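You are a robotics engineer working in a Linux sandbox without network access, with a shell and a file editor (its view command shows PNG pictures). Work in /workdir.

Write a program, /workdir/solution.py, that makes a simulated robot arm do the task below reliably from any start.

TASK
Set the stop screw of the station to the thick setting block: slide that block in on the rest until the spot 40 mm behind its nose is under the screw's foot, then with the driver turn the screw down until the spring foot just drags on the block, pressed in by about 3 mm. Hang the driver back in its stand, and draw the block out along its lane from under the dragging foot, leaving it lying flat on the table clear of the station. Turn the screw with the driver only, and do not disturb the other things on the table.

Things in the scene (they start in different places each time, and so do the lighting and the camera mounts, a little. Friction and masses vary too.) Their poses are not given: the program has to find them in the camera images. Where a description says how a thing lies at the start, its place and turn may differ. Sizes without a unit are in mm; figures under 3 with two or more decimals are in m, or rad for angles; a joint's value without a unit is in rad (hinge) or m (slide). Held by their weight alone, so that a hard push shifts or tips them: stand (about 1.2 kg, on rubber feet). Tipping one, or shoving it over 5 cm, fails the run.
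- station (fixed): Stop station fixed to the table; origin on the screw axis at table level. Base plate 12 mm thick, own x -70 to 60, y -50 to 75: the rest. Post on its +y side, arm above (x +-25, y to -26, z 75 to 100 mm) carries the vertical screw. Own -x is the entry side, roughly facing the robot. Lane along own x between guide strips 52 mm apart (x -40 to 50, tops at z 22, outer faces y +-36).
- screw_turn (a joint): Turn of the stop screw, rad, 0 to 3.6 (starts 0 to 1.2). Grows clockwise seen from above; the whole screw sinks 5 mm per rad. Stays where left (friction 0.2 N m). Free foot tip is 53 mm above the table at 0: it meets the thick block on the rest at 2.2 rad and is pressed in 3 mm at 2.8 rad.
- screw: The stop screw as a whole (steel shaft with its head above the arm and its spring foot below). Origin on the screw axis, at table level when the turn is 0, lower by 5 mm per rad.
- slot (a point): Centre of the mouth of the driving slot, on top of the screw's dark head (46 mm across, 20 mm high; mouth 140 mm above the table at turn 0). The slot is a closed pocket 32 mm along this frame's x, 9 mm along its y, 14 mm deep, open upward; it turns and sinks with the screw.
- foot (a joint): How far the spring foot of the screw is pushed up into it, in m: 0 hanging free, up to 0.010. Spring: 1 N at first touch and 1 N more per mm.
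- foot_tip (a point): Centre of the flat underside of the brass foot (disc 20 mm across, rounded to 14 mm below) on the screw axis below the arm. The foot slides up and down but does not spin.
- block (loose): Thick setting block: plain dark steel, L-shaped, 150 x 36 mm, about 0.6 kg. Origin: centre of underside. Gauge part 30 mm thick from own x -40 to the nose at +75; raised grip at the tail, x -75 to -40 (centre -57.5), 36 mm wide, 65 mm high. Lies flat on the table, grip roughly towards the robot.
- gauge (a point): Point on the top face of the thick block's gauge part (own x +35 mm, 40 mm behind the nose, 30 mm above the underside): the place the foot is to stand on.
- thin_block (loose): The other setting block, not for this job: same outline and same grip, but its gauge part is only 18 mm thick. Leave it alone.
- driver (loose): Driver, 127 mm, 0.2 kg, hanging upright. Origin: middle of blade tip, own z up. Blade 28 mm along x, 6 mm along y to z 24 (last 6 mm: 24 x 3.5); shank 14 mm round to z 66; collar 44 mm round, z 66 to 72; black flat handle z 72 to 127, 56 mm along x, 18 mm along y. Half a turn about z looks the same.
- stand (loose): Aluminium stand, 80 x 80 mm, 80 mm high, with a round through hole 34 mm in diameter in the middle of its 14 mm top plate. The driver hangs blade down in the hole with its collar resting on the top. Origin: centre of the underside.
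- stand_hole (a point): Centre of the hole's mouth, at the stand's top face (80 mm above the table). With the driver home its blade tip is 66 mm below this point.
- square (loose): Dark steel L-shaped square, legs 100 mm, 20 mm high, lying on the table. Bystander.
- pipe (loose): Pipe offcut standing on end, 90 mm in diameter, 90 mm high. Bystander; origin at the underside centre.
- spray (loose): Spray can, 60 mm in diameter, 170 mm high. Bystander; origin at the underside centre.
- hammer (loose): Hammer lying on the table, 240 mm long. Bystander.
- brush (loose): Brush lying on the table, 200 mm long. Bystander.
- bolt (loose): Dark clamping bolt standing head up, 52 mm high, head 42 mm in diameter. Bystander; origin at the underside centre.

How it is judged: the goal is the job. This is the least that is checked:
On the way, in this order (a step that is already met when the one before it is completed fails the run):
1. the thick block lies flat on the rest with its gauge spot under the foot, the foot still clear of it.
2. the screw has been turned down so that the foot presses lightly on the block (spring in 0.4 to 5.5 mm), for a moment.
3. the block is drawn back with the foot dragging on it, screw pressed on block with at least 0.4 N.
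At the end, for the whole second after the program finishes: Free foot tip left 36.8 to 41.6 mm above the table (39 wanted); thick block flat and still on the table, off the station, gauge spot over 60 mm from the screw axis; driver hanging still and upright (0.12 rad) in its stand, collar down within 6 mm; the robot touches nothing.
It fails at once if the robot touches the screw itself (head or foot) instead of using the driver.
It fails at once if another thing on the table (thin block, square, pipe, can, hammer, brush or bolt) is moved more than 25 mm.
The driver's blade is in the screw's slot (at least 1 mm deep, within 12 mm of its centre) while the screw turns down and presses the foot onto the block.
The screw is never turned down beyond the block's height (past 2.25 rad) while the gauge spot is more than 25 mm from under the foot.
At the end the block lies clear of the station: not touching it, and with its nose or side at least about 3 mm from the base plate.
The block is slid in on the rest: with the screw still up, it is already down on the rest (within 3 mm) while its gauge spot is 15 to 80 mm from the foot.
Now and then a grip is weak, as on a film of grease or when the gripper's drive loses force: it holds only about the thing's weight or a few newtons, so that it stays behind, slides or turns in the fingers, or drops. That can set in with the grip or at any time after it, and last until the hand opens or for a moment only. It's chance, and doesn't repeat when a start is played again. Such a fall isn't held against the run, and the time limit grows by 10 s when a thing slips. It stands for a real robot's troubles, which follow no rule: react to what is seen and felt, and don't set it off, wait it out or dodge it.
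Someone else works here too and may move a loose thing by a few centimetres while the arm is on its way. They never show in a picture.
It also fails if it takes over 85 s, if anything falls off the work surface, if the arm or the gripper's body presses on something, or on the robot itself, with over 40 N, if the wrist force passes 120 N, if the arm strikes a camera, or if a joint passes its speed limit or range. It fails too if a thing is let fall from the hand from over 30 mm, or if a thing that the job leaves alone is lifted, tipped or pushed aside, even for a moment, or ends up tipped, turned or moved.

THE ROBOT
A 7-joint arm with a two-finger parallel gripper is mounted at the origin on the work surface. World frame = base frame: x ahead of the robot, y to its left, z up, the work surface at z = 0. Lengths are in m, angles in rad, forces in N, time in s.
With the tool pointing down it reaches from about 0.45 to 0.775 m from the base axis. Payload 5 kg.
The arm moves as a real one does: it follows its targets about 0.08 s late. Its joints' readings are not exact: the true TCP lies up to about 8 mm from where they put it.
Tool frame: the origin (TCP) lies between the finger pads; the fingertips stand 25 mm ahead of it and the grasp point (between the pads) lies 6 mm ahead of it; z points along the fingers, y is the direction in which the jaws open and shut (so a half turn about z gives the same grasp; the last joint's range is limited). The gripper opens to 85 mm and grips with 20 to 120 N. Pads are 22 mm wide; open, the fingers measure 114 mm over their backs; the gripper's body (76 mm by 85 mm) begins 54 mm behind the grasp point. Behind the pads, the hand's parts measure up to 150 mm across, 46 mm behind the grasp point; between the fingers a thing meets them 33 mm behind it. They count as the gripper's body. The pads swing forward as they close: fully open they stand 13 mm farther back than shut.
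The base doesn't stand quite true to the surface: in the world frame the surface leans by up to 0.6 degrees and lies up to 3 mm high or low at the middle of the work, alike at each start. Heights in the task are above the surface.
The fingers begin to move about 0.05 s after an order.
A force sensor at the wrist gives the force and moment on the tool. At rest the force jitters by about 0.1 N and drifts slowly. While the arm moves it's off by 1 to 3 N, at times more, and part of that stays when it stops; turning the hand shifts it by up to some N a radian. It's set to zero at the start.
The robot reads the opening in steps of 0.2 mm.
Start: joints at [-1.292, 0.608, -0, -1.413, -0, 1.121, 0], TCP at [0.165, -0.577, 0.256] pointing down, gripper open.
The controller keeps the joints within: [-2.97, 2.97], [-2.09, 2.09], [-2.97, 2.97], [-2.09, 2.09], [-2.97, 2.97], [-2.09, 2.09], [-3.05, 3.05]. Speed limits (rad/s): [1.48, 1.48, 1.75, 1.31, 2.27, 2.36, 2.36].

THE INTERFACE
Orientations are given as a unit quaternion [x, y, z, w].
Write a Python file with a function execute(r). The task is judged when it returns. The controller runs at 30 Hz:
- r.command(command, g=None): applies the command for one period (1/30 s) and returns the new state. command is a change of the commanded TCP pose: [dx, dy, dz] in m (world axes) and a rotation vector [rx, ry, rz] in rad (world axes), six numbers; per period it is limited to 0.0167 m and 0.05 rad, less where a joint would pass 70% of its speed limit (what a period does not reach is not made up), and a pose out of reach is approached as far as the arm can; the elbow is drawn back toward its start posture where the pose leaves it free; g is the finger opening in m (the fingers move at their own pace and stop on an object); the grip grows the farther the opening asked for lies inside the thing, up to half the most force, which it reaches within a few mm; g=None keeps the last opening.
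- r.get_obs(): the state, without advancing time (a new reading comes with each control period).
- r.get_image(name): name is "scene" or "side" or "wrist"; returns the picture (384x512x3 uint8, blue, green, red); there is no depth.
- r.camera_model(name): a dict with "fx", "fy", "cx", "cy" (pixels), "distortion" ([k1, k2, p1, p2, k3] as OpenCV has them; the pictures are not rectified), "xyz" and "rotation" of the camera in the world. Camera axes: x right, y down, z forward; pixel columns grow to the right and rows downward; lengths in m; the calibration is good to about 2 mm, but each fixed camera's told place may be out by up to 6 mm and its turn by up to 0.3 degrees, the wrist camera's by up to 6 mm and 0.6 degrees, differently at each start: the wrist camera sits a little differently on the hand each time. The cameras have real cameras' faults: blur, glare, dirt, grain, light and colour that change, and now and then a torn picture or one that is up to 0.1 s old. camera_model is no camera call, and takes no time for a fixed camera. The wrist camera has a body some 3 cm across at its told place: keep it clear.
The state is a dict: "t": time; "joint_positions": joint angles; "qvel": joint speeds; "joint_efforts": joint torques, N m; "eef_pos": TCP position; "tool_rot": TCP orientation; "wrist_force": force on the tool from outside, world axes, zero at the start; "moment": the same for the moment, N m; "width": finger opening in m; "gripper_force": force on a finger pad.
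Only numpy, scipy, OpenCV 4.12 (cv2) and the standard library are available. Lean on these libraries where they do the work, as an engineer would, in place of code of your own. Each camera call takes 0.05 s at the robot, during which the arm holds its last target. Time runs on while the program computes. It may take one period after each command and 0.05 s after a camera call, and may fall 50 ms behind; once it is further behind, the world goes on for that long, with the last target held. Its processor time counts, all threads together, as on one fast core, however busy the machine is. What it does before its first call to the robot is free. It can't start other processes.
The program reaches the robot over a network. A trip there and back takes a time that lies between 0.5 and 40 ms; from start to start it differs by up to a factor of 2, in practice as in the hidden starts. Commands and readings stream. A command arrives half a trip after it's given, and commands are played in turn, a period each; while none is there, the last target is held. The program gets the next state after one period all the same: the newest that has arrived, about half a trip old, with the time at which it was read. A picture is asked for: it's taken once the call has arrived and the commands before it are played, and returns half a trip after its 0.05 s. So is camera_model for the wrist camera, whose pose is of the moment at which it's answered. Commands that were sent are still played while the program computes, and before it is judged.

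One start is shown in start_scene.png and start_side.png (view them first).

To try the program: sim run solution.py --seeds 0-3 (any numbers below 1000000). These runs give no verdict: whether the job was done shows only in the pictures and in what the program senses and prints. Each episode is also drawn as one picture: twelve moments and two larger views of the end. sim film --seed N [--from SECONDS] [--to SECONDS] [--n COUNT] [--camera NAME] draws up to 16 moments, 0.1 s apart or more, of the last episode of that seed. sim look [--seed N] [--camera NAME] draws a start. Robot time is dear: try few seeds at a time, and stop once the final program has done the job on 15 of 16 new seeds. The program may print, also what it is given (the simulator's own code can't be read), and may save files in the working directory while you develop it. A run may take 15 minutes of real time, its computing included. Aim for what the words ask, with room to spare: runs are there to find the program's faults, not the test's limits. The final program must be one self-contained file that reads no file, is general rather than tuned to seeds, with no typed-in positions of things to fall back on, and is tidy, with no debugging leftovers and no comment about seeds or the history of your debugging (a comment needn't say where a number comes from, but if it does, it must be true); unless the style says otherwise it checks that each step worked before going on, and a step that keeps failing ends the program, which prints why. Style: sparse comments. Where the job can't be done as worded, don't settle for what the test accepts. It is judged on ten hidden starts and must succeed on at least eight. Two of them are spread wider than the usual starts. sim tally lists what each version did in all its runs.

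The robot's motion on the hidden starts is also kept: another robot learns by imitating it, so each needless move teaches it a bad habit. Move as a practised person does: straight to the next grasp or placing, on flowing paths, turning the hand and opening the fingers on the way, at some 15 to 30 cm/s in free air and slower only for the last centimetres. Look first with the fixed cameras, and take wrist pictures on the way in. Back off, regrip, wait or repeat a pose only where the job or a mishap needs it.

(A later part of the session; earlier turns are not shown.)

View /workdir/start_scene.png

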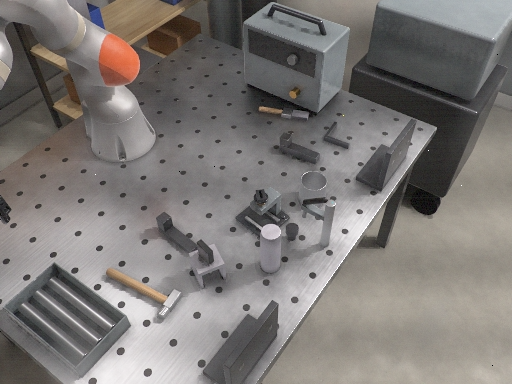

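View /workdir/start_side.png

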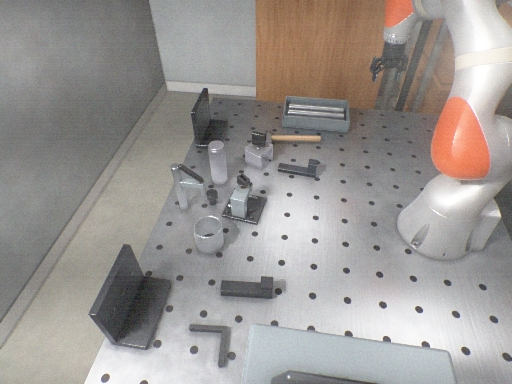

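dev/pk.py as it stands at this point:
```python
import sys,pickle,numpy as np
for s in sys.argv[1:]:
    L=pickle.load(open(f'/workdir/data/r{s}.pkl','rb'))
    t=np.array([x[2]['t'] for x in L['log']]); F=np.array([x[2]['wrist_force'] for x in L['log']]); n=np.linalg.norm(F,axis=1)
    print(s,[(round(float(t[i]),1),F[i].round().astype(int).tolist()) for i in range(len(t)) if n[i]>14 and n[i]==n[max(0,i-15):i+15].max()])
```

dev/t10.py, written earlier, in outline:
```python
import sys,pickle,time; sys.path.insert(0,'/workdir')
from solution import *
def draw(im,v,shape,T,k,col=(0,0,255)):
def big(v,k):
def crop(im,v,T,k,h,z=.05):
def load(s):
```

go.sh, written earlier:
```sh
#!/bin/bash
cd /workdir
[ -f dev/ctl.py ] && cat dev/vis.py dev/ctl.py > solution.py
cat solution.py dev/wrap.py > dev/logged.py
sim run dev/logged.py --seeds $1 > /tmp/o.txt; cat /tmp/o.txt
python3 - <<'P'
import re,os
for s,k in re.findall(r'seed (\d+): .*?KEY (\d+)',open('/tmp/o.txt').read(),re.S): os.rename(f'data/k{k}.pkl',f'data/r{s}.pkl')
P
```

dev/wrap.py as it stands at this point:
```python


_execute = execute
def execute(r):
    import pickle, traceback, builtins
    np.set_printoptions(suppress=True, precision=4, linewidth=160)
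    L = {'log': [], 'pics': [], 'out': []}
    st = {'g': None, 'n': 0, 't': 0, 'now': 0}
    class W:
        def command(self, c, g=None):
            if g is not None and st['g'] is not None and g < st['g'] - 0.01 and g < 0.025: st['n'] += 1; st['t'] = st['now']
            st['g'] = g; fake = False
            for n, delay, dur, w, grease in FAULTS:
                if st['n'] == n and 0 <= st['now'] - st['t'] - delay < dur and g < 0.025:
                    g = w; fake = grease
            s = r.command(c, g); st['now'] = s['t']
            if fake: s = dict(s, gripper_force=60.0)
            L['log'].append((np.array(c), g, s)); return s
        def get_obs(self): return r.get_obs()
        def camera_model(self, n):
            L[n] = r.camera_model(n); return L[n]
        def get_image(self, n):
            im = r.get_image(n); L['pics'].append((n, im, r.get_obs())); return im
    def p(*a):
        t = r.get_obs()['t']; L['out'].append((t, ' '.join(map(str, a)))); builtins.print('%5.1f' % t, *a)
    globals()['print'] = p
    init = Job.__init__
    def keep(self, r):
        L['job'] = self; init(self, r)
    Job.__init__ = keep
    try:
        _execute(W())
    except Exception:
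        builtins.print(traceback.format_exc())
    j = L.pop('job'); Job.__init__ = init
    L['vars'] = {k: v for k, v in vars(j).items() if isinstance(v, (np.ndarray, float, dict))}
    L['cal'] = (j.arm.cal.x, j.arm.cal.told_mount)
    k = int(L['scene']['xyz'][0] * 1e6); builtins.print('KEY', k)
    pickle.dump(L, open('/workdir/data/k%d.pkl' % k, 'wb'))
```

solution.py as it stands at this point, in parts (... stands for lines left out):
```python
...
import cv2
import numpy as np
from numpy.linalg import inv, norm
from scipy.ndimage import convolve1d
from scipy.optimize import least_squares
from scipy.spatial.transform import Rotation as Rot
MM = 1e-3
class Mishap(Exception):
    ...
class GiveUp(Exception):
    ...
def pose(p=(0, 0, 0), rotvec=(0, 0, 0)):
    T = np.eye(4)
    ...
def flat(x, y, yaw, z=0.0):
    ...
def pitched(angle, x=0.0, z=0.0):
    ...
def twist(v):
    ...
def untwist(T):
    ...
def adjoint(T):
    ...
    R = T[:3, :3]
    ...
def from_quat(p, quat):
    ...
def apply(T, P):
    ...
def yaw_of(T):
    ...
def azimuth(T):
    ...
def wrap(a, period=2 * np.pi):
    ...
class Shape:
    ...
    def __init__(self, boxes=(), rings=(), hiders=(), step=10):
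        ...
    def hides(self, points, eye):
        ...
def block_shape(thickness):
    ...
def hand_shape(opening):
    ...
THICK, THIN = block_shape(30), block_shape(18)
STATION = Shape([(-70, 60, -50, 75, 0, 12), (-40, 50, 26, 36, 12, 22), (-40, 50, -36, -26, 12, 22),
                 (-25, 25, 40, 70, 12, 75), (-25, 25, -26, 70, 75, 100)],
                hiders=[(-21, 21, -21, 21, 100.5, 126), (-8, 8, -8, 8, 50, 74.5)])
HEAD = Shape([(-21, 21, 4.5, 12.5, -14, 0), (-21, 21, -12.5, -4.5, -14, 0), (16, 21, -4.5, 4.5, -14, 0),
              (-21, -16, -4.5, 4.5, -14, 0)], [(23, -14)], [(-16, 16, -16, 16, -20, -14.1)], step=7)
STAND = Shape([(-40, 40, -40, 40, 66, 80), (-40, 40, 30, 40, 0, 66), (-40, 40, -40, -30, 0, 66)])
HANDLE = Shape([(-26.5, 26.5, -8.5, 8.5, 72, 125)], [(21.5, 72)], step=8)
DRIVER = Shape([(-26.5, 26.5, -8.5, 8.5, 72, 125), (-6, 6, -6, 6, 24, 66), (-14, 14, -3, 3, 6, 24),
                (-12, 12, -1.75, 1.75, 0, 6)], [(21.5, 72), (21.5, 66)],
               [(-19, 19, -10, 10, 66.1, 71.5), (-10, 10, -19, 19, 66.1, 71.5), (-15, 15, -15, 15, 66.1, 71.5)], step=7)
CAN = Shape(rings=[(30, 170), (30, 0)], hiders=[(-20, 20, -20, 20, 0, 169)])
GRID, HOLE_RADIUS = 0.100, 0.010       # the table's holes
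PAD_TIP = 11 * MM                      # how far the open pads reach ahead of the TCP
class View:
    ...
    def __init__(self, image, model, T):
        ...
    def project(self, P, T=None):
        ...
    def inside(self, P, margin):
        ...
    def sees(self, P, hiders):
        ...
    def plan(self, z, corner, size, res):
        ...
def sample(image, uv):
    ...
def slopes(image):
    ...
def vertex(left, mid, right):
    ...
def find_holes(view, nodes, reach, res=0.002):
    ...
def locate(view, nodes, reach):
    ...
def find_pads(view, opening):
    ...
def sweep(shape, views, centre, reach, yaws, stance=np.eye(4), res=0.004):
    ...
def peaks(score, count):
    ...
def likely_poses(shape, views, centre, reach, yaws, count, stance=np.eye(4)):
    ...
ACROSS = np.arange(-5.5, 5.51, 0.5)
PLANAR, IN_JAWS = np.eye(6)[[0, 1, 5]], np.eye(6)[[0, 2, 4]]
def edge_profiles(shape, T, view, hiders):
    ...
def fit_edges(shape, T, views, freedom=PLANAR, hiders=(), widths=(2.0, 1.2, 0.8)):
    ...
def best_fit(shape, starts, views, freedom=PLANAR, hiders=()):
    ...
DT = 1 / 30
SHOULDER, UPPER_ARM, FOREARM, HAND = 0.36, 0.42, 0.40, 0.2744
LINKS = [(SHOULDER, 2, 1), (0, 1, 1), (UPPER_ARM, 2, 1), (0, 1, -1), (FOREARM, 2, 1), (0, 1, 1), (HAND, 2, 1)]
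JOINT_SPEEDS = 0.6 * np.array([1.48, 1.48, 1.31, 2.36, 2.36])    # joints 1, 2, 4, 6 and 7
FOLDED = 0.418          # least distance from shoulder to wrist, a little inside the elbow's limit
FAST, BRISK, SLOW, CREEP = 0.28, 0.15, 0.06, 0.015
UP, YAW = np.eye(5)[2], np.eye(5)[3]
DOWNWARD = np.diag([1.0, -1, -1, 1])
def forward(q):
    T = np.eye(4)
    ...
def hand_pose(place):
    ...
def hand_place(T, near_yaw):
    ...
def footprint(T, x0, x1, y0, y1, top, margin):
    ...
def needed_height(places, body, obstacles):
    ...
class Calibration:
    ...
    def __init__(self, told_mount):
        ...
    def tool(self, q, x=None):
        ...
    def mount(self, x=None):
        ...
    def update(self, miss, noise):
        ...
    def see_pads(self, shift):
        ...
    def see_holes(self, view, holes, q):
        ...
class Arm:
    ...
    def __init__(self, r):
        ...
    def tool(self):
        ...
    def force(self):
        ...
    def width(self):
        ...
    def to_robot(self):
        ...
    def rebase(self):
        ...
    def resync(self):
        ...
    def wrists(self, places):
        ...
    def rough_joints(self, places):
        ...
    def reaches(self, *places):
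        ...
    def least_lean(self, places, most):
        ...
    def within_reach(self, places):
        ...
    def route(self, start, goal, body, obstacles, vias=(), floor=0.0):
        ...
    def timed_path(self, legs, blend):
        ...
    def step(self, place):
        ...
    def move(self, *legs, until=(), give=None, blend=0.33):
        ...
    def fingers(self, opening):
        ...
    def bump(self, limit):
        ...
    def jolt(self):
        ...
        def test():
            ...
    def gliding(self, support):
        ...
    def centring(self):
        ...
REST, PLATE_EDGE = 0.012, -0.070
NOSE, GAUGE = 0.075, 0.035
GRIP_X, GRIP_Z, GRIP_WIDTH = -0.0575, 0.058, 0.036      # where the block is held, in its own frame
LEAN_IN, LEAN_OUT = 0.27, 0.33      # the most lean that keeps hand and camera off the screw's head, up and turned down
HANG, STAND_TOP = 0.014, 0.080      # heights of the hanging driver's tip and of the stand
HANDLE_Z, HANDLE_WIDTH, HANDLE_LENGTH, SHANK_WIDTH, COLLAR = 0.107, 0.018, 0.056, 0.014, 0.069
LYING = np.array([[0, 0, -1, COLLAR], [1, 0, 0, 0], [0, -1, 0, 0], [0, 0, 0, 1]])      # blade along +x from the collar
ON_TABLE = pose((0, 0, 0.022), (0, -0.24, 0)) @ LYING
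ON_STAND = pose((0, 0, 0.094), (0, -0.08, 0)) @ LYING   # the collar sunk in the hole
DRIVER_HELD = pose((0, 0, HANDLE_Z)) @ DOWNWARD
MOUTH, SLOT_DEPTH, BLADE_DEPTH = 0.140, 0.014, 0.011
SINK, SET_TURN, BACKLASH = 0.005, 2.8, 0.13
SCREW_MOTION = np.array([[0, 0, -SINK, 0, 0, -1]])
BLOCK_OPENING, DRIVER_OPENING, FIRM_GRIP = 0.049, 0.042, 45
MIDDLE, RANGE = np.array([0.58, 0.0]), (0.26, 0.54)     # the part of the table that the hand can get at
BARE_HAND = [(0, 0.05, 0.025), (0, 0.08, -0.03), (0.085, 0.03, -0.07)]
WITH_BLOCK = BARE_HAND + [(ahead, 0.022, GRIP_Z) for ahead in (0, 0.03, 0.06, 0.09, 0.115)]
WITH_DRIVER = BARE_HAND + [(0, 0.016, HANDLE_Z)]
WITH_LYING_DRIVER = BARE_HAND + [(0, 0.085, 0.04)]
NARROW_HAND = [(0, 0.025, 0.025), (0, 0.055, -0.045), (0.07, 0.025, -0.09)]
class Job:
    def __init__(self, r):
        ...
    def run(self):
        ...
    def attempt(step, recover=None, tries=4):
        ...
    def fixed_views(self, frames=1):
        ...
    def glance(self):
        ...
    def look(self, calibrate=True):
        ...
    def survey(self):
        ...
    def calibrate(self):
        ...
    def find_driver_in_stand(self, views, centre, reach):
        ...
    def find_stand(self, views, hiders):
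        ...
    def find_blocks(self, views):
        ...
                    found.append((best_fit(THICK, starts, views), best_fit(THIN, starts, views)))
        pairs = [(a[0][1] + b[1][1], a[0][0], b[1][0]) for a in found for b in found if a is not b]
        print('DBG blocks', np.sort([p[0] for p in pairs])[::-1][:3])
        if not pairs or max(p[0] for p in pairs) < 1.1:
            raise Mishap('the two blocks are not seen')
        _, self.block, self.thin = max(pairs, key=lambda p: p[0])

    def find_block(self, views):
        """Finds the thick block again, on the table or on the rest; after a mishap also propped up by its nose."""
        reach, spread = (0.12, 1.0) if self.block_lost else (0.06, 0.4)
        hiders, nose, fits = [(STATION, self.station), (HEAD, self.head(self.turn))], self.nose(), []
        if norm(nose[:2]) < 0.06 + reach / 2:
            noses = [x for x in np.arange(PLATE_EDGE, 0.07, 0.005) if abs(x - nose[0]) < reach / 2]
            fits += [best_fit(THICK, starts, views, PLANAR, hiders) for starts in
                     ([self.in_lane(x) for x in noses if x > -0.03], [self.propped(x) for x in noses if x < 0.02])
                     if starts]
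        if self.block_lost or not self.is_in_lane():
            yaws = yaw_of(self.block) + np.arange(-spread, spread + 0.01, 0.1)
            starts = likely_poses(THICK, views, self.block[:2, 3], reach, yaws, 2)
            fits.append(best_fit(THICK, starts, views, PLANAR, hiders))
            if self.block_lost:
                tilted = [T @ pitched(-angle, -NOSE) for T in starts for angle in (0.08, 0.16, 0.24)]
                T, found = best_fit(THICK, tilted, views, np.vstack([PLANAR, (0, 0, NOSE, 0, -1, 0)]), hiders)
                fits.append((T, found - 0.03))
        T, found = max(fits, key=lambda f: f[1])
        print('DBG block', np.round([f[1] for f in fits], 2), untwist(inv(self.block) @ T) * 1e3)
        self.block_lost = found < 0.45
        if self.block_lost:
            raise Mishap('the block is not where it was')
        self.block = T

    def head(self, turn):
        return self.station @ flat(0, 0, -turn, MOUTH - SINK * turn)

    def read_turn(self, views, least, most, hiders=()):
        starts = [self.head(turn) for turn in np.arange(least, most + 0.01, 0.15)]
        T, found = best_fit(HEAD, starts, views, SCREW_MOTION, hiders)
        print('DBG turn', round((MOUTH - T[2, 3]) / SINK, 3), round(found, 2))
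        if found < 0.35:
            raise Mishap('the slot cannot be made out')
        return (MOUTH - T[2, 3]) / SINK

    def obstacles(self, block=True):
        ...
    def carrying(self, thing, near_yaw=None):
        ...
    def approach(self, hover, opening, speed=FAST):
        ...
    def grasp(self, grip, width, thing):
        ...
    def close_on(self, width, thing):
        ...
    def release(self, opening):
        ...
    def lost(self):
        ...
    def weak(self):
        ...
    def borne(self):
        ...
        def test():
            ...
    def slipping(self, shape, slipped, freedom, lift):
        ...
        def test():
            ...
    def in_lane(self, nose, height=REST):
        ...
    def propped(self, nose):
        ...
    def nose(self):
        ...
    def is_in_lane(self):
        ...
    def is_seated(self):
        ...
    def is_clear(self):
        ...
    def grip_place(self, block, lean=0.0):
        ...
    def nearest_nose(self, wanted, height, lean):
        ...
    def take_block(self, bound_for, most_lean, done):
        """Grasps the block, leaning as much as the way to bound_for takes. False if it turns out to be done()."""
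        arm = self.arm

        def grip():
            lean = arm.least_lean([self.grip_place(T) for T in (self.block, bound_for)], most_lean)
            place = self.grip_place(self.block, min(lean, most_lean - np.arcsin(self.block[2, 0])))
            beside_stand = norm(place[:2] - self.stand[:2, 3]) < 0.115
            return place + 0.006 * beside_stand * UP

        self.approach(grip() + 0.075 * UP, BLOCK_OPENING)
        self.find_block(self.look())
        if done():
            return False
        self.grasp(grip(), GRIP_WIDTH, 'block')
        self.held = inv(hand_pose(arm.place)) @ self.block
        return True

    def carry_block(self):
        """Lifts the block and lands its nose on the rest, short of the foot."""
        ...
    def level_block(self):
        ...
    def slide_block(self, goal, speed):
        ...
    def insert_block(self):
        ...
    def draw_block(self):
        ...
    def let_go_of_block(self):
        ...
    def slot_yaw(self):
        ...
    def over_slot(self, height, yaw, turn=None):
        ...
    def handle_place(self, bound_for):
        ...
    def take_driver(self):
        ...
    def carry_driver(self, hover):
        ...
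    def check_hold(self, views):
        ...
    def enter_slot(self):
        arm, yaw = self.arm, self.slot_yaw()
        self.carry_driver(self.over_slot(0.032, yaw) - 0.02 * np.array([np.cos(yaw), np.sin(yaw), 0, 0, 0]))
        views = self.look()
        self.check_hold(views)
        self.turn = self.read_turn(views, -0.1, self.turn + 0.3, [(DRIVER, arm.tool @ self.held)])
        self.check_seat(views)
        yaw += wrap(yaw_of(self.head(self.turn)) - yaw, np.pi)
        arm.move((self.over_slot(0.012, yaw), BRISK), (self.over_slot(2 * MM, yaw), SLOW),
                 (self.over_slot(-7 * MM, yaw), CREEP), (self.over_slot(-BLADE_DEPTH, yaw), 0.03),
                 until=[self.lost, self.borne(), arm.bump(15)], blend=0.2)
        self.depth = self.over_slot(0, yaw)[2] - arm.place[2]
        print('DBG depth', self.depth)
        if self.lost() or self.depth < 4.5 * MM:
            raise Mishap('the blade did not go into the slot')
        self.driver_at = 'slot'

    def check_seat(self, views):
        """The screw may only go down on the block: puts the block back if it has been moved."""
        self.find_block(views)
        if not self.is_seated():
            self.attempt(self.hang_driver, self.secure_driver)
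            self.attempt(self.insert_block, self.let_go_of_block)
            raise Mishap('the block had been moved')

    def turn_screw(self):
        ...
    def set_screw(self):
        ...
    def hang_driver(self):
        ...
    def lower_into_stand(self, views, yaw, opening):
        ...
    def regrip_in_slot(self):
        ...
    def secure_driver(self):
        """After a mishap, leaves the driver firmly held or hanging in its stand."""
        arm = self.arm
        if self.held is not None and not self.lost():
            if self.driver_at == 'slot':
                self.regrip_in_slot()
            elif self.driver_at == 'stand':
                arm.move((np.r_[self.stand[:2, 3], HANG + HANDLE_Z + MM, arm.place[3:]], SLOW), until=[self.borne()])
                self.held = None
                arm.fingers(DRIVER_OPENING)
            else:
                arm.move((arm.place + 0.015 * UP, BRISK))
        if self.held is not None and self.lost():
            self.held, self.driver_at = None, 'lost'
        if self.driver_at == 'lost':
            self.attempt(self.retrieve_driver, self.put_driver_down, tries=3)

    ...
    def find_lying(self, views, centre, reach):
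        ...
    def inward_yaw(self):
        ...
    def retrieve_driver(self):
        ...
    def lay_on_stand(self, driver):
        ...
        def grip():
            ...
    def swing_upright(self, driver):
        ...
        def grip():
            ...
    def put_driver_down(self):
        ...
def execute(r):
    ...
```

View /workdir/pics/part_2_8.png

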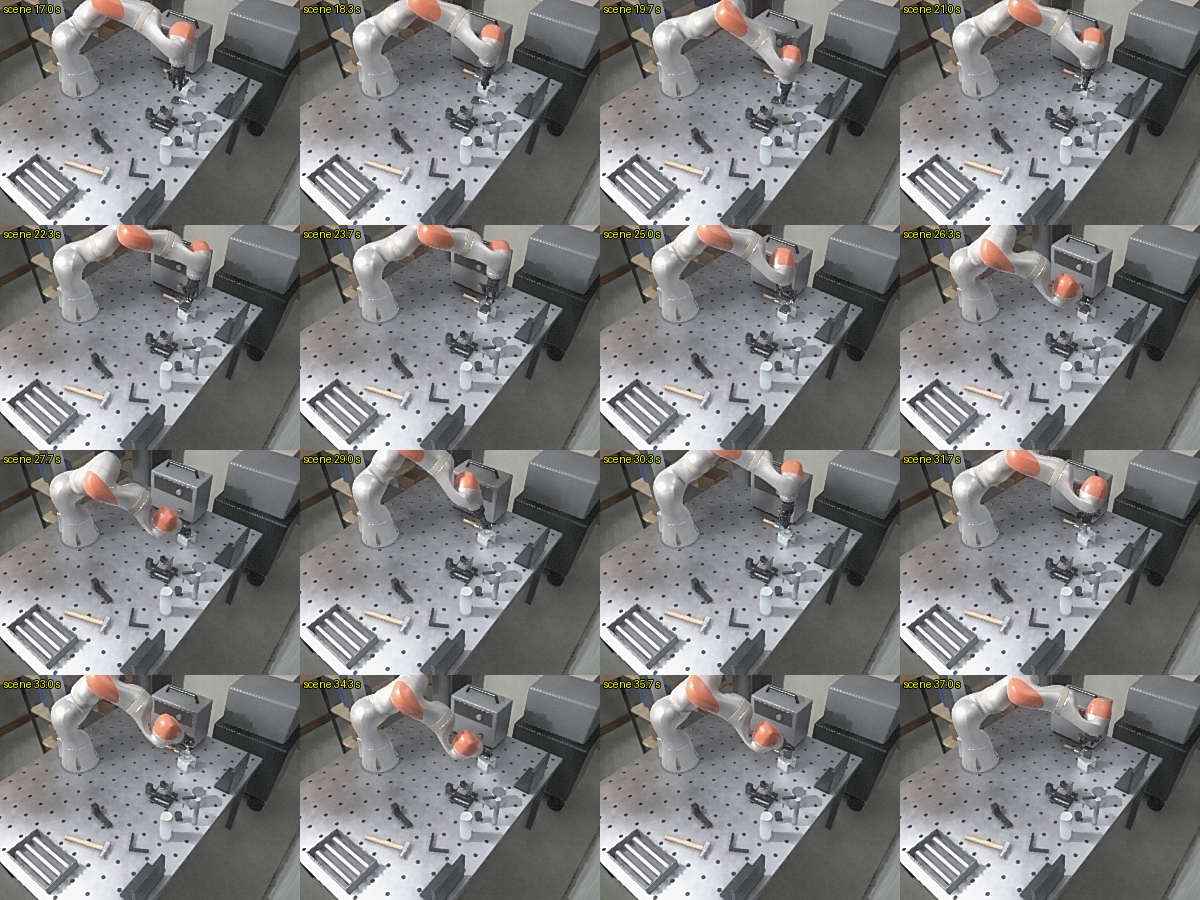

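```bash
cd /workdir/dev; python3 - <<'E'
s=open('wrap.py').read()
a=s.index("            if g is not None and st['g']"); b=s.index("            s = r.command(c, g); st['now']")
s=s[:a]+'''            fake = False
            for f in list(st['on']):
                t0, dur, w, grease = f
                if st['now'] >= t0:
                    if g >= 0.025 or st['now'] > t0 + dur: st['on'].remove(f)
                    else: g = w; fake = grease
'''+s[b:]
s=s.replace("st = {'g': None, 'n': 0, 't': 0, 'now': 0}","""st = {'on': [], 'now': 0}; saved = {}
    def hook(name):
        fn = saved[name] = getattr(Job, name); n = [0]
        def call(self, *a, **k):
            n[0] += 1
            for f in FAULTS:
                if f[:2] == (name, n[0]):
                    st['on'].append((st['now'] + f[2], *f[3:])); print('INJECT', f)
            return fn(self, *a, **k)
        setattr(Job, name, call)
    for name in {f[0] for f in FAULTS}: hook(name)""")
s=s.replace("Job.__init__ = init\n","Job.__init__ = init\n    for k, v in saved.items(): setattr(Job, k, v)\n")
open('wrap.py','w').write(s)
E
./go.sh 10 "('carry_block',1,0.8,0.25,0.038,True),('slide_block',1,0.1,5,0.037,True),('carry_driver',1,0.0,0.75,0.019,True),('turn_screw',1,0.5,2.7,0.0186,True)" | cut -c1-200; python3 pk.py 10
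./go.sh 11 "('carry_block',1,1.0,0.07,0.0365,True),('carry_driver',1,1.8,0.07,0.0185,True),('turn_screw',1,0.3,9,0.03,False),('slide_block',2,0.35,5,0.037,True)" | cut -c1-200; python3 pk.py 11
```

```text
seed 10: ran (42.29 s, 1.28 s of it while the program computed)
  peaks (forces smoothed over 0.04 s; joint_speed as a share of its limit): {'wrist_N': 66.21, 'joint_speed': 0.54}
  printed:
      0.5 DBG stand 0.68 0.58 [0.6372 0.2695 0.     0.     0.     2.7852] [ 0.0007 -0.0003  0.014   0.      0.      0.0589]
      0.7 DBG blocks [1.5927 1.233  1.165 ]
      0.7 DBG turn 0.553 0.63
      3.3 DBG block [0.75] [-0.4167 -0.586   0.      0.      0.     -3.5235]
      4.5 INJECT ('carry_block', 1, 0.8, 0.25, 0.038, True)
      4.9 DBG glance [0.6  0.5  0.44 0.46 0.45] 0.2
      5.5 insert_block: the block slipped or met something on the way
      6.9 DBG block [0.17 0.15 0.78 0.75] [  -3.654     5.7381    0.        0.        0.     -281.9254]
      8.7 DBG glance [0.74 0.6  0.57 0.51 0.39] 1.4
      9.8 INJECT ('slide_block', 1, 0.1, 5, 0.037, True)
     11.2 DBG block [0.45 0.45] [ -27.4835   -0.0665    1.3877   -0.158  -182.5598    1.7266]
     11.2 insert_block: the gauge spot is not under the foot
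     12.3 DBG block [0.43 0.75] [-39.0841  -0.2752   1.7912  -0.2199  56.9094 -11.1862]
     15.5 DBG block [0.65 0.29] [-1.111   0.1537  0.      0.      0.     -1.8207]
     18.6 DBG stand 0.63 0.57 [0.6368 0.2695 0.     0.     0.     2.7876] [-0.0011  0.0004  0.014   0.      0.      0.0637]
     19.8 INJECT ('carry_driver', 1, 0.0, 0.75, 0.019, True)
     20.3 DBG glance [0.37 0.48 0.54 0.51] 13.0
     20.4 set_screw: the driver slipped or met something on the way
     21.9 DBG stand 0.62 0.56 [0.6369 0.2694 0.     0.     0.     2.7877] [-0.0013  0.0004  0.014   0.      0.      0.0806]
     23.6 DBG glance [0.51 0.41 0.36 0.33] 1.1
     25.5 DBG hold 0.57 [  3.1769  -0.119  -28.0995]
     25.6 DBG turn 0.476 0.59
     25.6 DBG block [0.74 0.34] [ 0.681  -0.3155  0.      0.      0.     -9.6366]
     26.9 DBG depth 0.01100000000000001
     26.9 INJECT ('turn_screw', 1, 0.5, 2.7, 0.0186, True)
     29.4 DBG turn 2.734 0.6
     30.1 DBG glance [0.44 0.48 0.58 0.66] 20.3
     30.2 hang_driver: the driver slipped or met something on the way
     31.7 DBG glance [0.71 0.61 0.54 0.52] 2.1
     33.3 DBG hold 0.63 [ 0.5272 -0.7869  2.8776]
     33.4 DBG empty stand 0.57 [-0.6682  0.1727  0.      0.      0.     -0.0507]
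     34.9 DBG hung 0.0006000000000000033
     35.2 DBG stand 0.68 0.53 [0.6377 0.2692 0.     0.     0.     2.8031] [-0.0007 -0.      0.014  -0.     -0.     -2.7629]
     37.0 DBG block [0.71 0.32] [-0.3358  0.0017  0.      0.      0.      0.9182]
     40.4 DBG block [0.45 0.74] [-0.7329  0.7928  0.      0.      0.     14.9359]
    KEY 1233339
seed 10 drawn, picture: /workdir/pics/film_32_10.png
1 run
10 [(5.7, [-3, -1, 24]), (8.1, [-3, -7, 14]), (20.7, [-15, -10, 83])]
seed 11: ran (41.65 s, 1.09 s of it while the program computed)
  peaks (forces smoothed over 0.04 s; joint_speed as a share of its limit): {'wrist_N': 55.32, 'joint_speed': 0.55}
  printed:
      0.5 DBG stand 0.69 0.54 [0.577  0.4088 0.     0.     0.     0.2454] [0.0005 0.0006 0.014  0.     0.     1.9058]
      0.7 DBG blocks [1.5219 1.2193 1.1824]
      0.7 DBG turn 0.727 0.68
      4.6 DBG block [0.73] [-0.4655 -0.1015  0.      0.      0.     -1.643 ]
      5.7 INJECT ('carry_block', 1, 1.0, 0.07, 0.0365, True)
      6.1 DBG glance [0.48 0.62 0.64 0.54 0.48] 14.5
      6.1 insert_block: the block slipped or met something on the way
      8.0 DBG block [0.73 0.7 ] [-2.8065  0.6065  0.      0.      0.      9.1037]
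      9.6 DBG glance [0.77 0.69 0.5  0.43 0.34] 1.2
     12.5 DBG block [0.6  0.34] [-0.7014  0.0255  0.      0.      0.     -3.8682]
     14.9 DBG stand 0.66 0.59 [0.577  0.4089 0.     0.     0.     0.2441] [-0.0002  0.001   0.014   0.      0.      1.919 ]
     16.0 INJECT ('carry_driver', 1, 1.8, 0.07, 0.0185, True)
     16.6 DBG glance [0.56 0.49 0.47 0.37] 0.3
     18.8 DBG hold 0.52 [  0.5512 -14.815  -29.8951]
     18.8 DBG turn 0.69 0.67
     18.9 DBG block [0.7  0.38] [1.1086 0.3062 0.     0.     0.     5.7463]
     20.1 DBG depth 0.01100000000000001
     20.1 INJECT ('turn_screw', 1, 0.3, 9, 0.03, False)
     22.4 DBG turn 2.396 0.54
     22.4 set_screw: the screw stands at 2.40 rad
     24.7 DBG turn 2.828 0.56
     25.4 DBG glance [0.64 0.52 0.5  0.44] 0.4
     27.2 DBG hold 0.6 [-0.9939 -1.179  -0.1434]
     27.3 DBG empty stand 0.57 [ 0.1255  0.1332  0.      0.      0.     -9.0196]
     28.8 DBG hung 0.0006000000000000033
     29.1 DBG stand 0.67 0.56 [0.5777 0.4088 0.     0.     0.     0.2343] [-0.0014  0.0004  0.014   0.      0.     -0.0124]
     31.2 DBG block [0.67 0.34] [  0.125   -0.7219   0.       0.       0.     -13.1829]
     32.4 INJECT ('slide_block', 2, 0.35, 5, 0.037, True)
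     34.6 DBG block [0.23 0.34] [ 61.3078   5.9961   0.       0.       0.     -14.5966]
     34.6 draw_block: the block is not where it was
     35.6 DBG block [0.46 0.39 0.43 0.51] [ 101.6198   -0.1257    8.8148   19.6887 -106.028   -30.9539]
     39.8 DBG block [0.36 0.71] [-2.9085  1.0481  0.      0.      0.     12.587 ]
    KEY 1224921
seed 11 drawn, picture: /workdir/pics/film_33_11.png
1 run
11 [(6.9, [-12, -6, 66])]
```

```bash
cd /workdir/dev; cat > t12.py <<'E'
from t10 import *
np.set_printoptions(precision=3)
for s in (1,2,6,8,9,10,11):
    L,cal=load(s); P=L['pics']; St=L['vars']['station']
    def head(t): return St@flat(0,0,-t,MOUTH-SINK*t)
    def rd(vs,lo,hi,h=(),fr=SCREW_MOTION):
        T,q=best_fit(HEAD,[head(t) for t in np.arange(lo,hi,.15)],vs,fr,h); E=inv(St)@T
        return '%.3f(%.2f)'%(-yaw_of(E),q)+('' if fr is SCREW_MOTION else str((E[:2,3]*1e3).round(1)))
    def at(t): return max(i for i,p in enumerate(P) if p[0]=='side' and p[2]['t']<=t)
    ts=[t for t,x in L['out'] if x.startswith('DBG hold ')][0]; k=at(ts)
    tb=[t for t,x in L['out'] if x.startswith('DBG block [') and t<ts-3][-1]; kb=at(tb)
    V=lambda *ii:[view(L,cal,i)[0] for i in ii]
    tool=view(L,cal,k)[1]; h=[(DRIVER,tool@DRIVER_HELD)]
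    fr=np.vstack([SCREW_MOTION,np.eye(6)[:2]])
    print(s,'survey',rd(V(0,2),-.1,1.3),'release w',rd(V(kb+1),-.1,1.3),rd(V(kb+1),-.1,1.3,fr=fr),'3',rd(V(kb-1,kb,kb+1),-.1,1.3),'hover3',rd(V(k-1,k,k+1),-.1,1.3,h),'w',rd(V(k+1),-.1,1.3,h),rd(V(k+1),-.1,1.3,h,fr),'all',rd(V(0,2,kb+1,k-1,k,k+1),-.1,1.3))
E
python3 t12.py
```

```text
1 survey 0.637(0.69) release w 0.655(0.20) 0.650(0.31)[ 0.5 -0.3] 3 0.655(0.56) hover3 0.615(0.70) w 0.603(0.69) 0.604(0.70)[-0.3  0.2] all 0.650(0.64)
2 survey 0.462(0.70) release w 0.473(0.24) 0.414(0.45)[0.8 0.2] 3 0.473(0.59) hover3 0.396(0.67) w 0.376(0.69) 0.399(0.70)[-0.2  0.5] all 0.458(0.62)
6 survey 1.134(0.70) release w 1.094(0.24) 1.036(0.34)[-0.5 -0. ] 3 1.098(0.55) hover3 1.105(0.57) w 1.099(0.42) 1.104(0.50)[-0.3  1.2] all 1.100(0.58)
8 survey 0.671(0.63) release w 0.656(0.22) 0.619(0.36)[-0.1  0.8] 3 0.656(0.55) hover3 0.657(0.58) w 0.645(0.52) 0.617(0.75)[-0.6  1.5] all 0.656(0.57)
9 survey 0.944(0.65) release w 0.949(0.29) 0.800(0.32)[1.1 0.3] 3 0.949(0.54) hover3 0.933(0.63) w 0.941(0.61) 0.939(0.61)[-0.1 -0. ] all 0.948(0.60)
10 survey 0.555(0.63) release w 0.512(0.25) 0.516(0.27)[ 0.7 -0.2] 3 0.596(0.49) hover3 0.505(0.61) w 0.500(0.59) 0.527(0.73)[0.4 0.7] all 0.510(0.58)
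11 survey 0.723(0.68) release w 0.713(0.30) 0.674(0.39)[ 0.2 -0.6] 3 0.713(0.57) hover3 0.704(0.67) w 0.631(0.67) 0.636(0.69)[-0.2  0.3] all 0.712(0.63)
```

```bash
cd /workdir/dev; cat > t13.py <<'E'
from t10 import *
np.set_printoptions(precision=2)
for s in map(int,sys.argv[1:]):
    L,cal=load(s); St=L['vars']['station']
    t0=[t for t,x in L['out'] if x.startswith('DBG depth')][0]; t1=[t for t,x in L['out'] if x.startswith('DBG turn') and t>t0][0]
    S=[x[2] for x in L['log'] if t0-.3<x[2]['t']<t1]
    th=np.unwrap([yaw_of(St)-hand_place(cal.tool(x['joint_positions']),0)[3] for x in S]); th=th-np.round((th[0]-.6)/np.pi)*np.pi
    M=np.array([x['moment'] for x in S]); M-=M[0]; i=np.argmax(M[:,2]>.12)
    F=np.c_[-M[:,1],M[:,0]]/.25
    print(s,'start %.3f'%th[0],'onset-0.125: %.3f'%(np.interp(.12,M[i-1:i+1,2],th[i-1:i+1])-.125),'end %.3f'%th[-1],'F station',St[:2,:2].T@F[i+3:].mean(0),'max',np.abs(F).max().round(1))
E
python3 t13.py 1 2 6 8 9 10 11
```

```text
1 start 0.615 onset-0.125: 0.622 end 2.920 F station [1.52 0.81] max 1.6
2 start 0.401 onset-0.125: 0.411 end 2.922 F station [3.08 0.91] max 3.8
6 start 1.105 onset-0.125: 1.082 end 2.919 F station [-0.96  0.66] max 2.9
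8 start 0.657 onset-0.125: 0.608 end 2.920 F station [-1.37  2.18] max 5.6
9 start 0.933 onset-0.125: 0.916 end 2.922 F station [2.48 0.59] max 2.9
10 start 0.476 onset-0.125: 0.522 end 2.920 F station [1.68 2.28] max 4.1
11 start 0.690 onset-0.125: 0.663 end 2.918 F station [0.25 0.25] max 1.8
```

```bash
cd /workdir/dev; python3 - <<'E'
s=open('../solution.py').read()
def rep(a,b,n=1):
    global s
    assert s.count(a)>=1,a
    s=s.replace(a,b)
rep('''        self.turn = self.read_turn(views, -0.1, self.turn + 0.3, [(DRIVER, arm.tool @ self.held)])
        self.check_seat(views)
''','''        self.check_seat(views)
        self.aim_at_slot(views)
''')
rep('''    def check_seat(self, views):''','''    def aim_at_slot(self, views):
        """Reads the screw's turn, then sharpens it and the place of its axis in the wrist picture."""
        hiders = [(DRIVER, self.arm.tool @ self.held)]
        self.turn = self.read_turn(views, -0.1, self.turn + 0.3, hiders)
        head = self.head(self.turn)
        fit, found = fit_edges(HEAD, head, views[-1:], np.vstack([SCREW_MOTION, PLANAR[:2]]), hiders)
        x, y, _, _, _, twisted = untwist(inv(head) @ fit)
        print('DBG aim', round(found, 2), round(x * 1e3, 1), round(y * 1e3, 1), round(twisted, 3))
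        if found > 0.45 and np.hypot(x, y) < 2.5 * MM and abs(twisted) < 0.12:
            self.station[:2, 3], self.turn = fit[:2, 3], self.turn - twisted

    def check_seat(self, views):''')
a=s.index("    def find_block(self, views):"); b=s.index("    def head(self, turn)")
s=s[:a]+'''    def find_block(self, views):
        """Finds the thick block again: near where it was, or else farther off and perhaps propped up by its nose."""
        for wide in (True,) if self.block_lost else (False, True):
            T, found = max(self.block_fits(views, wide), key=lambda f: f[1])
            print('DBG block', wide, round(found, 2), untwist(inv(self.block) @ T) * 1e3)
            if found > 0.56:
                break
        self.block_lost = found < 0.47
        if self.block_lost:
            raise Mishap('the block is not seen')
        self.block = T

    def block_fits(self, views, wide):
        hiders, nose = [(STATION, self.station), (HEAD, self.head(self.turn))], self.nose()
        if norm(nose[:2]) < (0.2 if wide else 0.06):
            noses = [x for x in np.arange(PLATE_EDGE, 0.07, 0.005) if wide or abs(x - nose[0]) < 0.03]
            for starts in [self.in_lane(x) for x in noses if x > -0.03], [self.propped(x) for x in noses if x < 0.02]:
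                if starts:
                    yield best_fit(THICK, starts, views, PLANAR, hiders)
        if wide or not self.is_in_lane():
            reach, spread = (0.14, 1.2) if wide else (0.06, 0.4)
            yaws = yaw_of(self.block) + np.arange(-spread, spread + 0.01, 0.1)
            starts = [T for T in likely_poses(THICK, views, self.block[:2, 3], reach, yaws, 3)
                      if norm((T - self.thin)[:2, 3]) > 0.025]
            yield best_fit(THICK, starts, views, PLANAR, hiders)
            if wide:
                tilted = [T @ pitched(-angle, -NOSE) for T in starts for angle in (0.08, 0.16, 0.24)]
                T, found = best_fit(THICK, tilted, views, np.vstack([PLANAR, (0, 0, NOSE, 0, -1, 0)]), hiders)
                yield T, found - 0.04

'''+s[b:]
rep('''        self.approach(grip() + 0.075 * UP, BLOCK_OPENING)
        self.find_block(self.look())
        if done():
            return False
''','''        for _ in range(2):
            self.approach(grip() + 0.075 * UP, BLOCK_OPENING)
            self.find_block(self.look())
            if done():
                return False
            if norm((grip() - arm.place)[:2]) < 0.05:
                break
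''')
rep('''                arm.move((np.r_[self.stand[:2, 3], HANG + HANDLE_Z + MM, arm.place[3:]], SLOW), until=[self.borne()])
''','''                low = min(arm.place[2], HANG + HANDLE_Z + 0.012)
                arm.move((np.r_[self.stand[:2, 3], low, arm.place[3:]], 0.02), until=[self.borne()], blend=0.2)
''')
rep('''        self.block_lost = found < 0.47''','''        self.block_lost = found < 0.47''')
open('../solution.py','w').write(s)
E
./go.sh 20-27 | cut -c1-170 | grep -v "DBG blocks"; python3 pk.py 20 21 22 23 24 25 26 27;  python3 t13.py 20 21 22 23 24 25 26 27
```

```text
seed 20: ran (29.51 s, 0.81 s of it while the program computed)
  peaks (forces smoothed over 0.04 s; joint_speed as a share of its limit): {'wrist_N': 14.36, 'joint_speed': 0.58}; upsets: ['block was moved 26 mm at 3.3 s']
  printed:
      0.6 DBG stand 0.72 0.62 [0.5553 0.2257 0.     0.     0.     0.3093] [-0.0002  0.0001  0.014   0.      0.      0.6181]
      0.7 DBG turn 0.812 0.73
      4.3 DBG block False 0.77 [-8.5429 24.8198  0.      0.      0.      1.9725]
      6.0 DBG glance [0.72 0.8  0.55 0.48 0.35] 5.1
      9.1 DBG block False 0.69 [ -0.6193  -0.4682   0.       0.       0.     -12.1726]
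     10.9 DBG stand 0.71 0.6 [0.5556 0.2245 0.     0.     0.     0.3275] [-0.0003  0.0002  0.014   0.      0.      0.5997]
     12.6 DBG glance [0.54 0.51 0.49 0.45] 1.1
     14.8 DBG hold 0.59 [  2.2389   1.1931 -12.0542]
     14.9 DBG block False 0.75 [0.2657 0.0881 0.     0.     0.     3.3019]
     14.9 DBG turn 0.795 0.7
     14.9 DBG aim 0.71 -0.6 0.4 0.027
     16.2 DBG depth 0.01100000000000001
     18.4 DBG turn 2.851 0.58
     19.0 DBG glance [0.61 0.62 0.62 0.57] 9.7
     20.6 DBG hold 0.59 [ 1.0298  0.3932 -5.5524]
     20.6 DBG empty stand 0.62 [ -0.0485   0.8466   0.       0.       0.     -17.4818]
     22.1 DBG hung 0.0006000000000000033
     22.4 DBG stand 0.66 0.56 [0.5559 0.2252 0.     0.     0.     0.3135] [ 0.0003  0.0001  0.014   0.      0.     -0.1605]
     24.3 DBG block False 0.74 [  0.0362  -0.6518   0.       0.       0.     -12.068 ]
     27.6 DBG block False 0.72 [-0.7219  1.32    0.      0.      0.     20.012 ]
    KEY 1242383
seed 21: ran (34.01 s, 1.09 s of it while the program computed)
  peaks (forces smoothed over 0.04 s; joint_speed as a share of its limit): {'wrist_N': 8.62, 'joint_speed': 0.61}
  printed:
      0.5 DBG stand 0.72 0.53 [ 0.6155 -0.3509  0.      0.      0.      2.8588] [-0.0003  0.0001  0.014   0.      0.     -0.7091]
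      0.7 DBG turn 0.518 0.66
      4.5 DBG block False 0.64 [ 0.3735 -0.3522  0.      0.      0.      0.6629]
      6.1 DBG glance [0.7  0.6  0.54 0.52 0.48] 0.4
      9.3 DBG block False 0.49 [ 1.7593 -0.3996  0.      0.      0.     -6.8827]
      9.5 DBG block True 0.49 [ 1.7593 -0.3996  0.      0.      0.     -6.8827]
     12.3 DBG stand 0.7 0.52 [ 0.616  -0.3513  0.      0.      0.      2.8545] [-0.      0.0002  0.014   0.      0.     -0.6968]
     13.8 set_screw: the driver slipped or met something on the way
     15.2 DBG stand 0.67 0.51 [ 0.6158 -0.351   0.      0.      0.      2.856 ] [-0.0001  0.0002  0.014   0.      0.     -0.6812]
     16.9 DBG glance [0.55 0.48 0.45 0.43] 1.4
     18.8 DBG hold 0.58 [ 0.7726 -0.2509 -9.2567]
     18.8 DBG block False 0.62 [-1.6303  0.267   0.      0.      0.      2.4421]
     18.8 DBG turn 0.469 0.68
     18.8 DBG aim 0.75 -0.2 0.1 0.011
     20.1 DBG depth 0.01100000000000001
     22.5 DBG turn 2.826 0.61
     23.2 DBG glance [0.62 0.62 0.61 0.59] 5.4
     24.8 DBG hold 0.57 [0.6375 1.4044 5.7025]
     24.8 DBG empty stand 0.56 [0.3592 0.5058 0.     0.     0.     2.9851]
     26.4 DBG hung 0.0006000000000000033
     26.6 DBG stand 0.63 0.57 [ 0.6157 -0.3514  0.      0.      0.      2.8605] [ 0.0001  0.0001  0.014  -0.     -0.     -2.9478]
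     28.8 DBG block False 0.59 [ 0.2944 -0.5827  0.      0.      0.     -2.7653]
     32.1 DBG block False 0.6 [0.8567 0.3986 0.     0.     0.     9.7604]
    KEY 1231336
seed 22: ran (29.96 s, 0.88 s of it while the program computed)
  peaks (forces smoothed over 0.04 s; joint_speed as a share of its limit): {'wrist_N': 9.25, 'joint_speed': 0.58}
  printed:
      0.6 DBG stand 0.74 0.51 [ 0.5879 -0.2988  0.      0.      0.      3.0541] [ 0.0001  0.0002  0.014  -0.     -0.     -2.6327]
      0.7 DBG turn 1.214 0.67
      5.0 DBG block False 0.66 [-0.4173 -0.9936  0.      0.      0.     -1.8612]
      6.5 DBG glance [0.69 0.6  0.5  0.47 0.39] 2.4
     10.0 DBG block False 0.6 [ 1.1189 -0.3468  0.      0.      0.     -8.4063]
     11.9 DBG stand 0.67 0.51 [ 0.5876 -0.2997  0.      0.      0.      3.073 ] [ 0.0001 -0.0004  0.014  -0.     -0.     -2.6595]
     13.6 DBG glance [0.46 0.4  0.37 0.31] 1.5
     15.7 DBG hold 0.59 [ 0.0336 -0.0258 -2.8605]
     15.7 DBG block False 0.67 [-1.2292  0.4967  0.      0.      0.      2.2162]
     15.7 DBG turn 1.163 0.65
     15.7 DBG aim 0.75 -1.0 0.4 0.002
     17.0 DBG depth 0.010999999999999954
     18.9 DBG turn 2.85 0.64
     19.5 DBG glance [0.63 0.62 0.61 0.52] 0.8
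     21.0 DBG hold 0.62 [0.477  0.9809 1.9222]
     21.0 DBG empty stand 0.56 [ -0.1792  -0.4382   0.       0.       0.     -17.2916]
     22.6 DBG hung 0.0006000000000000033
     22.9 DBG stand 0.72 0.52 [ 0.5881 -0.2993  0.      0.      0.      3.0675] [-0.0001  0.0002  0.014  -0.     -0.     -2.8799]
     24.8 DBG block False 0.68 [ 0.4769 -0.6063  0.      0.      0.     -3.9932]
     28.1 DBG block False 0.61 [ 0.4043  0.4708  0.      0.      0.     10.1313]
    KEY 1242519
seed 23: ran (27.67 s, 0.82 s of it while the program computed)
  peaks (forces smoothed over 0.04 s; joint_speed as a share of its limit): {'wrist_N': 9.27, 'joint_speed': 0.57}; upsets: ['block was moved 27 mm at 2.0 s']
  printed:
      0.6 DBG stand 0.72 0.61 [0.6194 0.2104 0.     0.     0.     0.0447] [-0.0009  0.0013  0.014   0.      0.      1.3471]
      0.7 DBG turn 0.918 0.65
      3.1 DBG block False 0.76 [14.3279 22.3912  0.      0.      0.      7.1731]
      4.7 DBG glance [0.68 0.66 0.51 0.46 0.39] 2.0
      8.4 DBG block False 0.58 [ 1.1177 -0.0433  0.      0.      0.      1.4535]
     10.4 DBG stand 0.67 0.59 [0.6195 0.2105 0.     0.     0.     0.041 ] [-0.0005  0.0008  0.014   0.      0.      1.3338]
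     12.1 DBG glance [0.55 0.5  0.44 0.38] 0.6
     13.7 DBG hold 0.6 [-0.0825 -1.6362 -1.6564]
     13.8 DBG block False 0.67 [-0.1318  0.1217  0.      0.      0.     -2.9216]
     13.8 DBG turn 0.856 0.62
     13.8 DBG aim 0.69 -0.3 0.5 -0.0
     15.1 DBG depth 0.01100000000000001
     17.2 DBG turn 2.816 0.65
     17.9 DBG glance [0.66 0.61 0.56 0.5 ] 0.2
     19.1 DBG hold 0.59 [  0.5704  -0.2493 -18.1917]
     19.1 DBG empty stand 0.57 [-0.2627  0.3857  0.      0.      0.     10.9315]
     20.6 DBG hung 0.0006000000000000033
     20.9 DBG stand 0.66 0.49 [0.6197 0.2103 0.     0.     0.     0.0504] [-0.0009  0.0006  0.014   0.      0.     -0.0894]
     22.4 DBG block False 0.69 [-0.0612 -0.6508  0.      0.      0.     -3.7781]
     25.8 DBG block False 0.73 [0.6299 0.5301 0.     0.     0.     9.7693]
    KEY 1236583
seed 24: ran (28.87 s, 0.96 s of it while the program computed)
  peaks (forces smoothed over 0.04 s; joint_speed as a share of its limit): {'wrist_N': 11.56, 'joint_speed': 0.58}; upsets: ['block was moved 35 mm at 2.3 s']
  printed:
      0.6 DBG stand 0.76 0.53 [0.6372 0.2924 0.     0.     0.     2.7301] [ 0.0001  0.0009  0.014   0.      0.     -1.3614]
      0.7 DBG turn 0.311 0.7
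      3.4 DBG block False 0.77 [-29.076  -19.837    0.       0.       0.       0.1532]
      5.1 DBG glance [0.77 0.69 0.41 0.4  0.36] 0.6
      8.3 DBG block False 0.65 [ -0.6547  -0.6223   0.       0.       0.     -10.364 ]
     10.3 DBG stand 0.68 0.54 [0.6374 0.2915 0.     0.     0.     2.6798] [-0.0003  0.0015  0.014   0.      0.     -1.3225]
     12.0 DBG glance [0.38 0.38 0.39 0.39] 16.4
     14.2 DBG hold 0.6 [ 1.8081 -0.4161 -7.4735]
     14.2 DBG block False 0.72 [ 1.1715 -0.0207  0.      0.      0.      6.4395]
     14.2 DBG turn 0.255 0.67
     14.2 DBG aim 0.68 -0.4 0.3 0.011
     15.5 DBG depth 0.01100000000000001
     18.1 DBG turn 2.887 0.58
     18.7 DBG glance [0.62 0.65 0.64 0.56] 7.4
     20.0 DBG hold 0.59 [  1.6002   0.3717 -10.7565]
     20.1 DBG empty stand 0.57 [ 0.5257 -0.0888  0.      0.      0.      4.0287]
     21.6 DBG hung 0.0006000000000000033
     21.9 DBG stand 0.69 0.5 [0.6374 0.2911 0.     0.     0.     2.6867] [-0.0003 -0.001   0.014  -0.     -0.     -2.5919]
     23.6 DBG block False 0.7 [-0.5368  0.1238  0.      0.      0.      3.8279]
     27.0 DBG block False 0.72 [-0.6795  0.0724  0.      0.      0.      3.678 ]
    KEY 1243943
seed 25: ran (31.94 s, 1.87 s of it while the program computed)
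  peaks (forces smoothed over 0.04 s; joint_speed as a share of its limit): {'wrist_N': 7.11, 'joint_speed': 0.58}
  printed:
      0.5 DBG stand 0.7 0.3 [0.5904 0.4118 0.     0.     0.     1.5627] [-0.0009  0.007   0.014   0.      0.     -1.411 ]
      0.5 survey: the driver is not seen in its stand
      1.1 DBG stand 0.7 0.3 [0.5903 0.4118 0.     0.     0.     1.5641] [-0.0009  0.007   0.014   0.      0.     -1.4136]
      1.1 survey: the driver is not seen in its stand
      1.6 DBG stand 0.69 0.3 [0.5903 0.4119 0.     0.     0.     1.5634] [-0.001   0.007   0.014   0.      0.     -1.4133]
      1.6 survey: the driver is not seen in its stand
      2.1 DBG stand 0.69 0.5 [0.585  0.4116 0.     0.     0.     0.1233] [-0.0019 -0.0004  0.014   0.      0.      0.0276]
      2.3 DBG turn 1.111 0.62
      4.5 DBG block False 0.7 [ 0.1501 -0.2918  0.      0.      0.      3.4593]
      6.1 DBG glance [0.7  0.63 0.48 0.48 0.36] 0.3
      9.7 DBG block False 0.55 [  0.325   -0.4791   0.       0.       0.     -13.7426]
      9.8 DBG block True 0.55 [  0.325   -0.4791   0.       0.       0.     -13.7426]
     12.2 DBG stand 0.63 0.49 [0.5847 0.4099 0.     0.     0.     0.1097] [-0.0013  0.0001  0.014   0.      0.      0.0189]
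     13.8 DBG glance [0.5  0.44 0.34 0.32] 1.4
     16.5 DBG hold 0.64 [ 1.8615  1.7076 -3.1194]
     16.6 DBG block False 0.68 [-0.9528  0.1558  0.      0.      0.      5.5462]
     16.6 DBG turn 1.051 0.63
     16.6 DBG aim 0.72 -0.8 0.5 0.027
     17.9 DBG depth 0.01100000000000001
     19.8 DBG turn 2.853 0.62
     20.4 DBG glance [0.64 0.64 0.53 0.5 ] 6.1
     22.5 DBG hold 0.53 [ 0.7331 -0.774  -6.2432]
     22.6 DBG empty stand 0.55 [-0.0953 -0.1112  0.      0.      0.      2.5138]
     24.1 DBG hung 0.0006000000000000033
     24.4 DBG stand 0.58 0.46 [0.5849 0.4092 0.     0.     0.     0.1191] [-0.0001  0.0006  0.014   0.      0.     -0.0481]
     26.7 DBG block False 0.7 [-0.0721 -0.4692  0.      0.      0.     -7.8141]
     30.1 DBG block False 0.68 [-0.7613  0.5771  0.      0.      0.      7.9621]
    KEY 1237589
seed 26: ran (30.72 s, 0.92 s of it while the program computed)
  peaks (forces smoothed over 0.04 s; joint_speed as a share of its limit): {'wrist_N': 8.74, 'joint_speed': 0.58}
  printed:
      0.6 DBG stand 0.71 0.65 [ 0.5614 -0.2138  0.      0.      0.      0.0524] [-0.0012  0.0009  0.014   0.      0.      1.3083]
      0.7 DBG turn 0.397 0.71
      4.9 DBG block False 0.73 [-0.0264  0.0124  0.      0.      0.     -2.3407]
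      6.5 DBG glance [0.51 0.42 0.34 0.35 0.23] 1.4
      9.9 DBG block False 0.61 [-1.3163 -0.4386  0.      0.      0.     -6.3958]
     12.0 DBG stand 0.7 0.59 [ 0.5614 -0.2136  0.      0.      0.      0.0477] [-0.0001 -0.0001  0.014   0.      0.      1.3524]
     13.7 DBG glance [0.45 0.41 0.31 0.27] 0.8
     15.6 DBG hold 0.55 [  1.5042   0.5355 -16.0652]
     15.7 DBG block False 0.69 [  0.5625  -1.2154   0.       0.       0.     -10.2406]
     15.7 DBG turn 0.369 0.61
     15.7 DBG aim 0.61 -0.8 0.7 0.023
     17.0 DBG depth 0.01100000000000001
     19.5 DBG turn 2.833 0.47
     20.2 DBG glance [0.42 0.38 0.3  0.24] 0.7
     21.7 DBG hold 0.58 [ 1.8846  1.4887 -6.368 ]
     21.8 DBG empty stand 0.57 [ 0.0487 -0.3509  0.      0.      0.      1.2244]
     23.3 DBG hung 0.0006000000000000033
     23.6 DBG stand 0.58 0.5 [ 0.5617 -0.2134  0.      0.      0.      0.0573] [ 0.0006 -0.0004  0.014   0.      0.      0.1582]
     25.5 DBG block False 0.66 [ 0.4607  0.3473  0.      0.      0.     10.2934]
     28.8 DBG block False 0.67 [-1.486   0.5048  0.      0.      0.      6.7275]
    KEY 1240700
seed 27: ran (30.32 s, 0.95 s of it while the program computed)
  peaks (forces smoothed over 0.04 s; joint_speed as a share of its limit): {'wrist_N': 13.15, 'joint_speed': 0.57}; upsets: ['block was moved 32 mm at 2.2 s']
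  printed:
      0.6 DBG stand 0.63 0.54 [0.6057 0.3652 0.     0.     0.     0.2648] [-0.0009  0.0011  0.014   0.      0.      0.8174]
      0.7 DBG turn 0.974 0.63
      3.3 DBG block False 0.74 [-26.0549  19.1844   0.       0.       0.      -1.9705]
      5.0 DBG glance [0.7  0.7  0.6  0.42 0.32] 5.9
      7.7 DBG block False 0.66 [  0.7716  -0.9486   0.       0.       0.     -12.0733]
     10.1 DBG stand 0.62 0.63 [0.6055 0.3651 0.     0.     0.     0.2574] [-0.0004 -0.0001  0.014   0.      0.      0.833 ]
     11.8 DBG glance [0.56 0.49 0.4  0.38] 0.6
     14.1 DBG hold 0.57 [ 1.0956  1.9143 -6.5668]
     14.2 DBG block False 0.68 [-1.1377  0.4922  0.      0.      0.      1.1506]
     14.2 DBG turn 0.951 0.59
     14.2 DBG aim 0.67 -0.9 0.9 -0.009
     15.5 DBG depth 0.01100000000000001
     17.4 DBG turn 2.864 0.6
     18.0 DBG glance [0.63 0.59 0.52 0.49] 0.7
     20.0 DBG hold 0.55 [  0.2178  -0.0385 -16.3527]
     20.1 DBG empty stand 0.53 [-0.1125  0.0846  0.      0.      0.      2.5296]
     21.6 DBG hung 0.0006000000000000033
     21.9 DBG stand 0.61 0.54 [0.6055 0.3648 0.     0.     0.     0.2622] [-0.0001  0.0005  0.014   0.      0.     -0.2132]
     24.2 DBG block False 0.7 [ 0.526  -0.0623  0.      0.      0.      1.4786]
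     28.4 DBG block False 0.69 [ 1.0135  0.5797  0.      0.      0.     11.4462]
    KEY 1248894
seed 20 drawn, picture: /workdir/pics/film_41_20.png
seed 21 drawn, picture: /workdir/pics/film_41_21.png
seed 22 drawn, picture: /workdir/pics/film_41_22.png
seed 23 drawn, picture: /workdir/pics/film_41_23.png
seed 24 drawn, picture: /workdir/pics/film_41_24.png
seed 25 drawn, picture: /workdir/pics/film_41_25.png
seed 26 drawn, picture: /workdir/pics/film_41_26.png
seed 27 drawn, picture: /workdir/pics/film_41_27.png
8 run
20 [(5.5, [-3, -5, 15])]
21 []
22 [(6.0, [-2, -5, 33]), (25.8, [-9, -1, 22])]
23 []
24 []
25 []
26 []
27 [(4.5, [-2, 2, 39]), (25.3, [-7, 2, 19])]
20 start 0.768 onset-0.125: 0.775 end 2.922 F station [2.13 0.09] max 2.8
21 start 0.457 onset-0.125: 0.506 end 2.917 F station [ 0.74 -0.28] max 1.3
22 start 1.161 onset-0.125: 1.201 end 2.923 F station [ 2.1  -0.95] max 3.2
23 start 0.856 onset-0.125: 0.862 end 2.922 F station [ 0.22 -0.66] max 2.4
24 start 0.244 onset-0.125: 0.256 end 2.918 F station [ 2.62 -0.53] max 5.1
25 start 1.024 onset-0.125: 1.034 end 2.921 F station [ 1.65 -0.28] max 2.7
26 start 0.345 onset-0.125: 0.350 end 2.920 F station [2.57 1.77] max 3.0
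27 start 0.959 onset-0.125: 0.944 end 2.919 F station [ 2.83 -1.16] max 4.6
```

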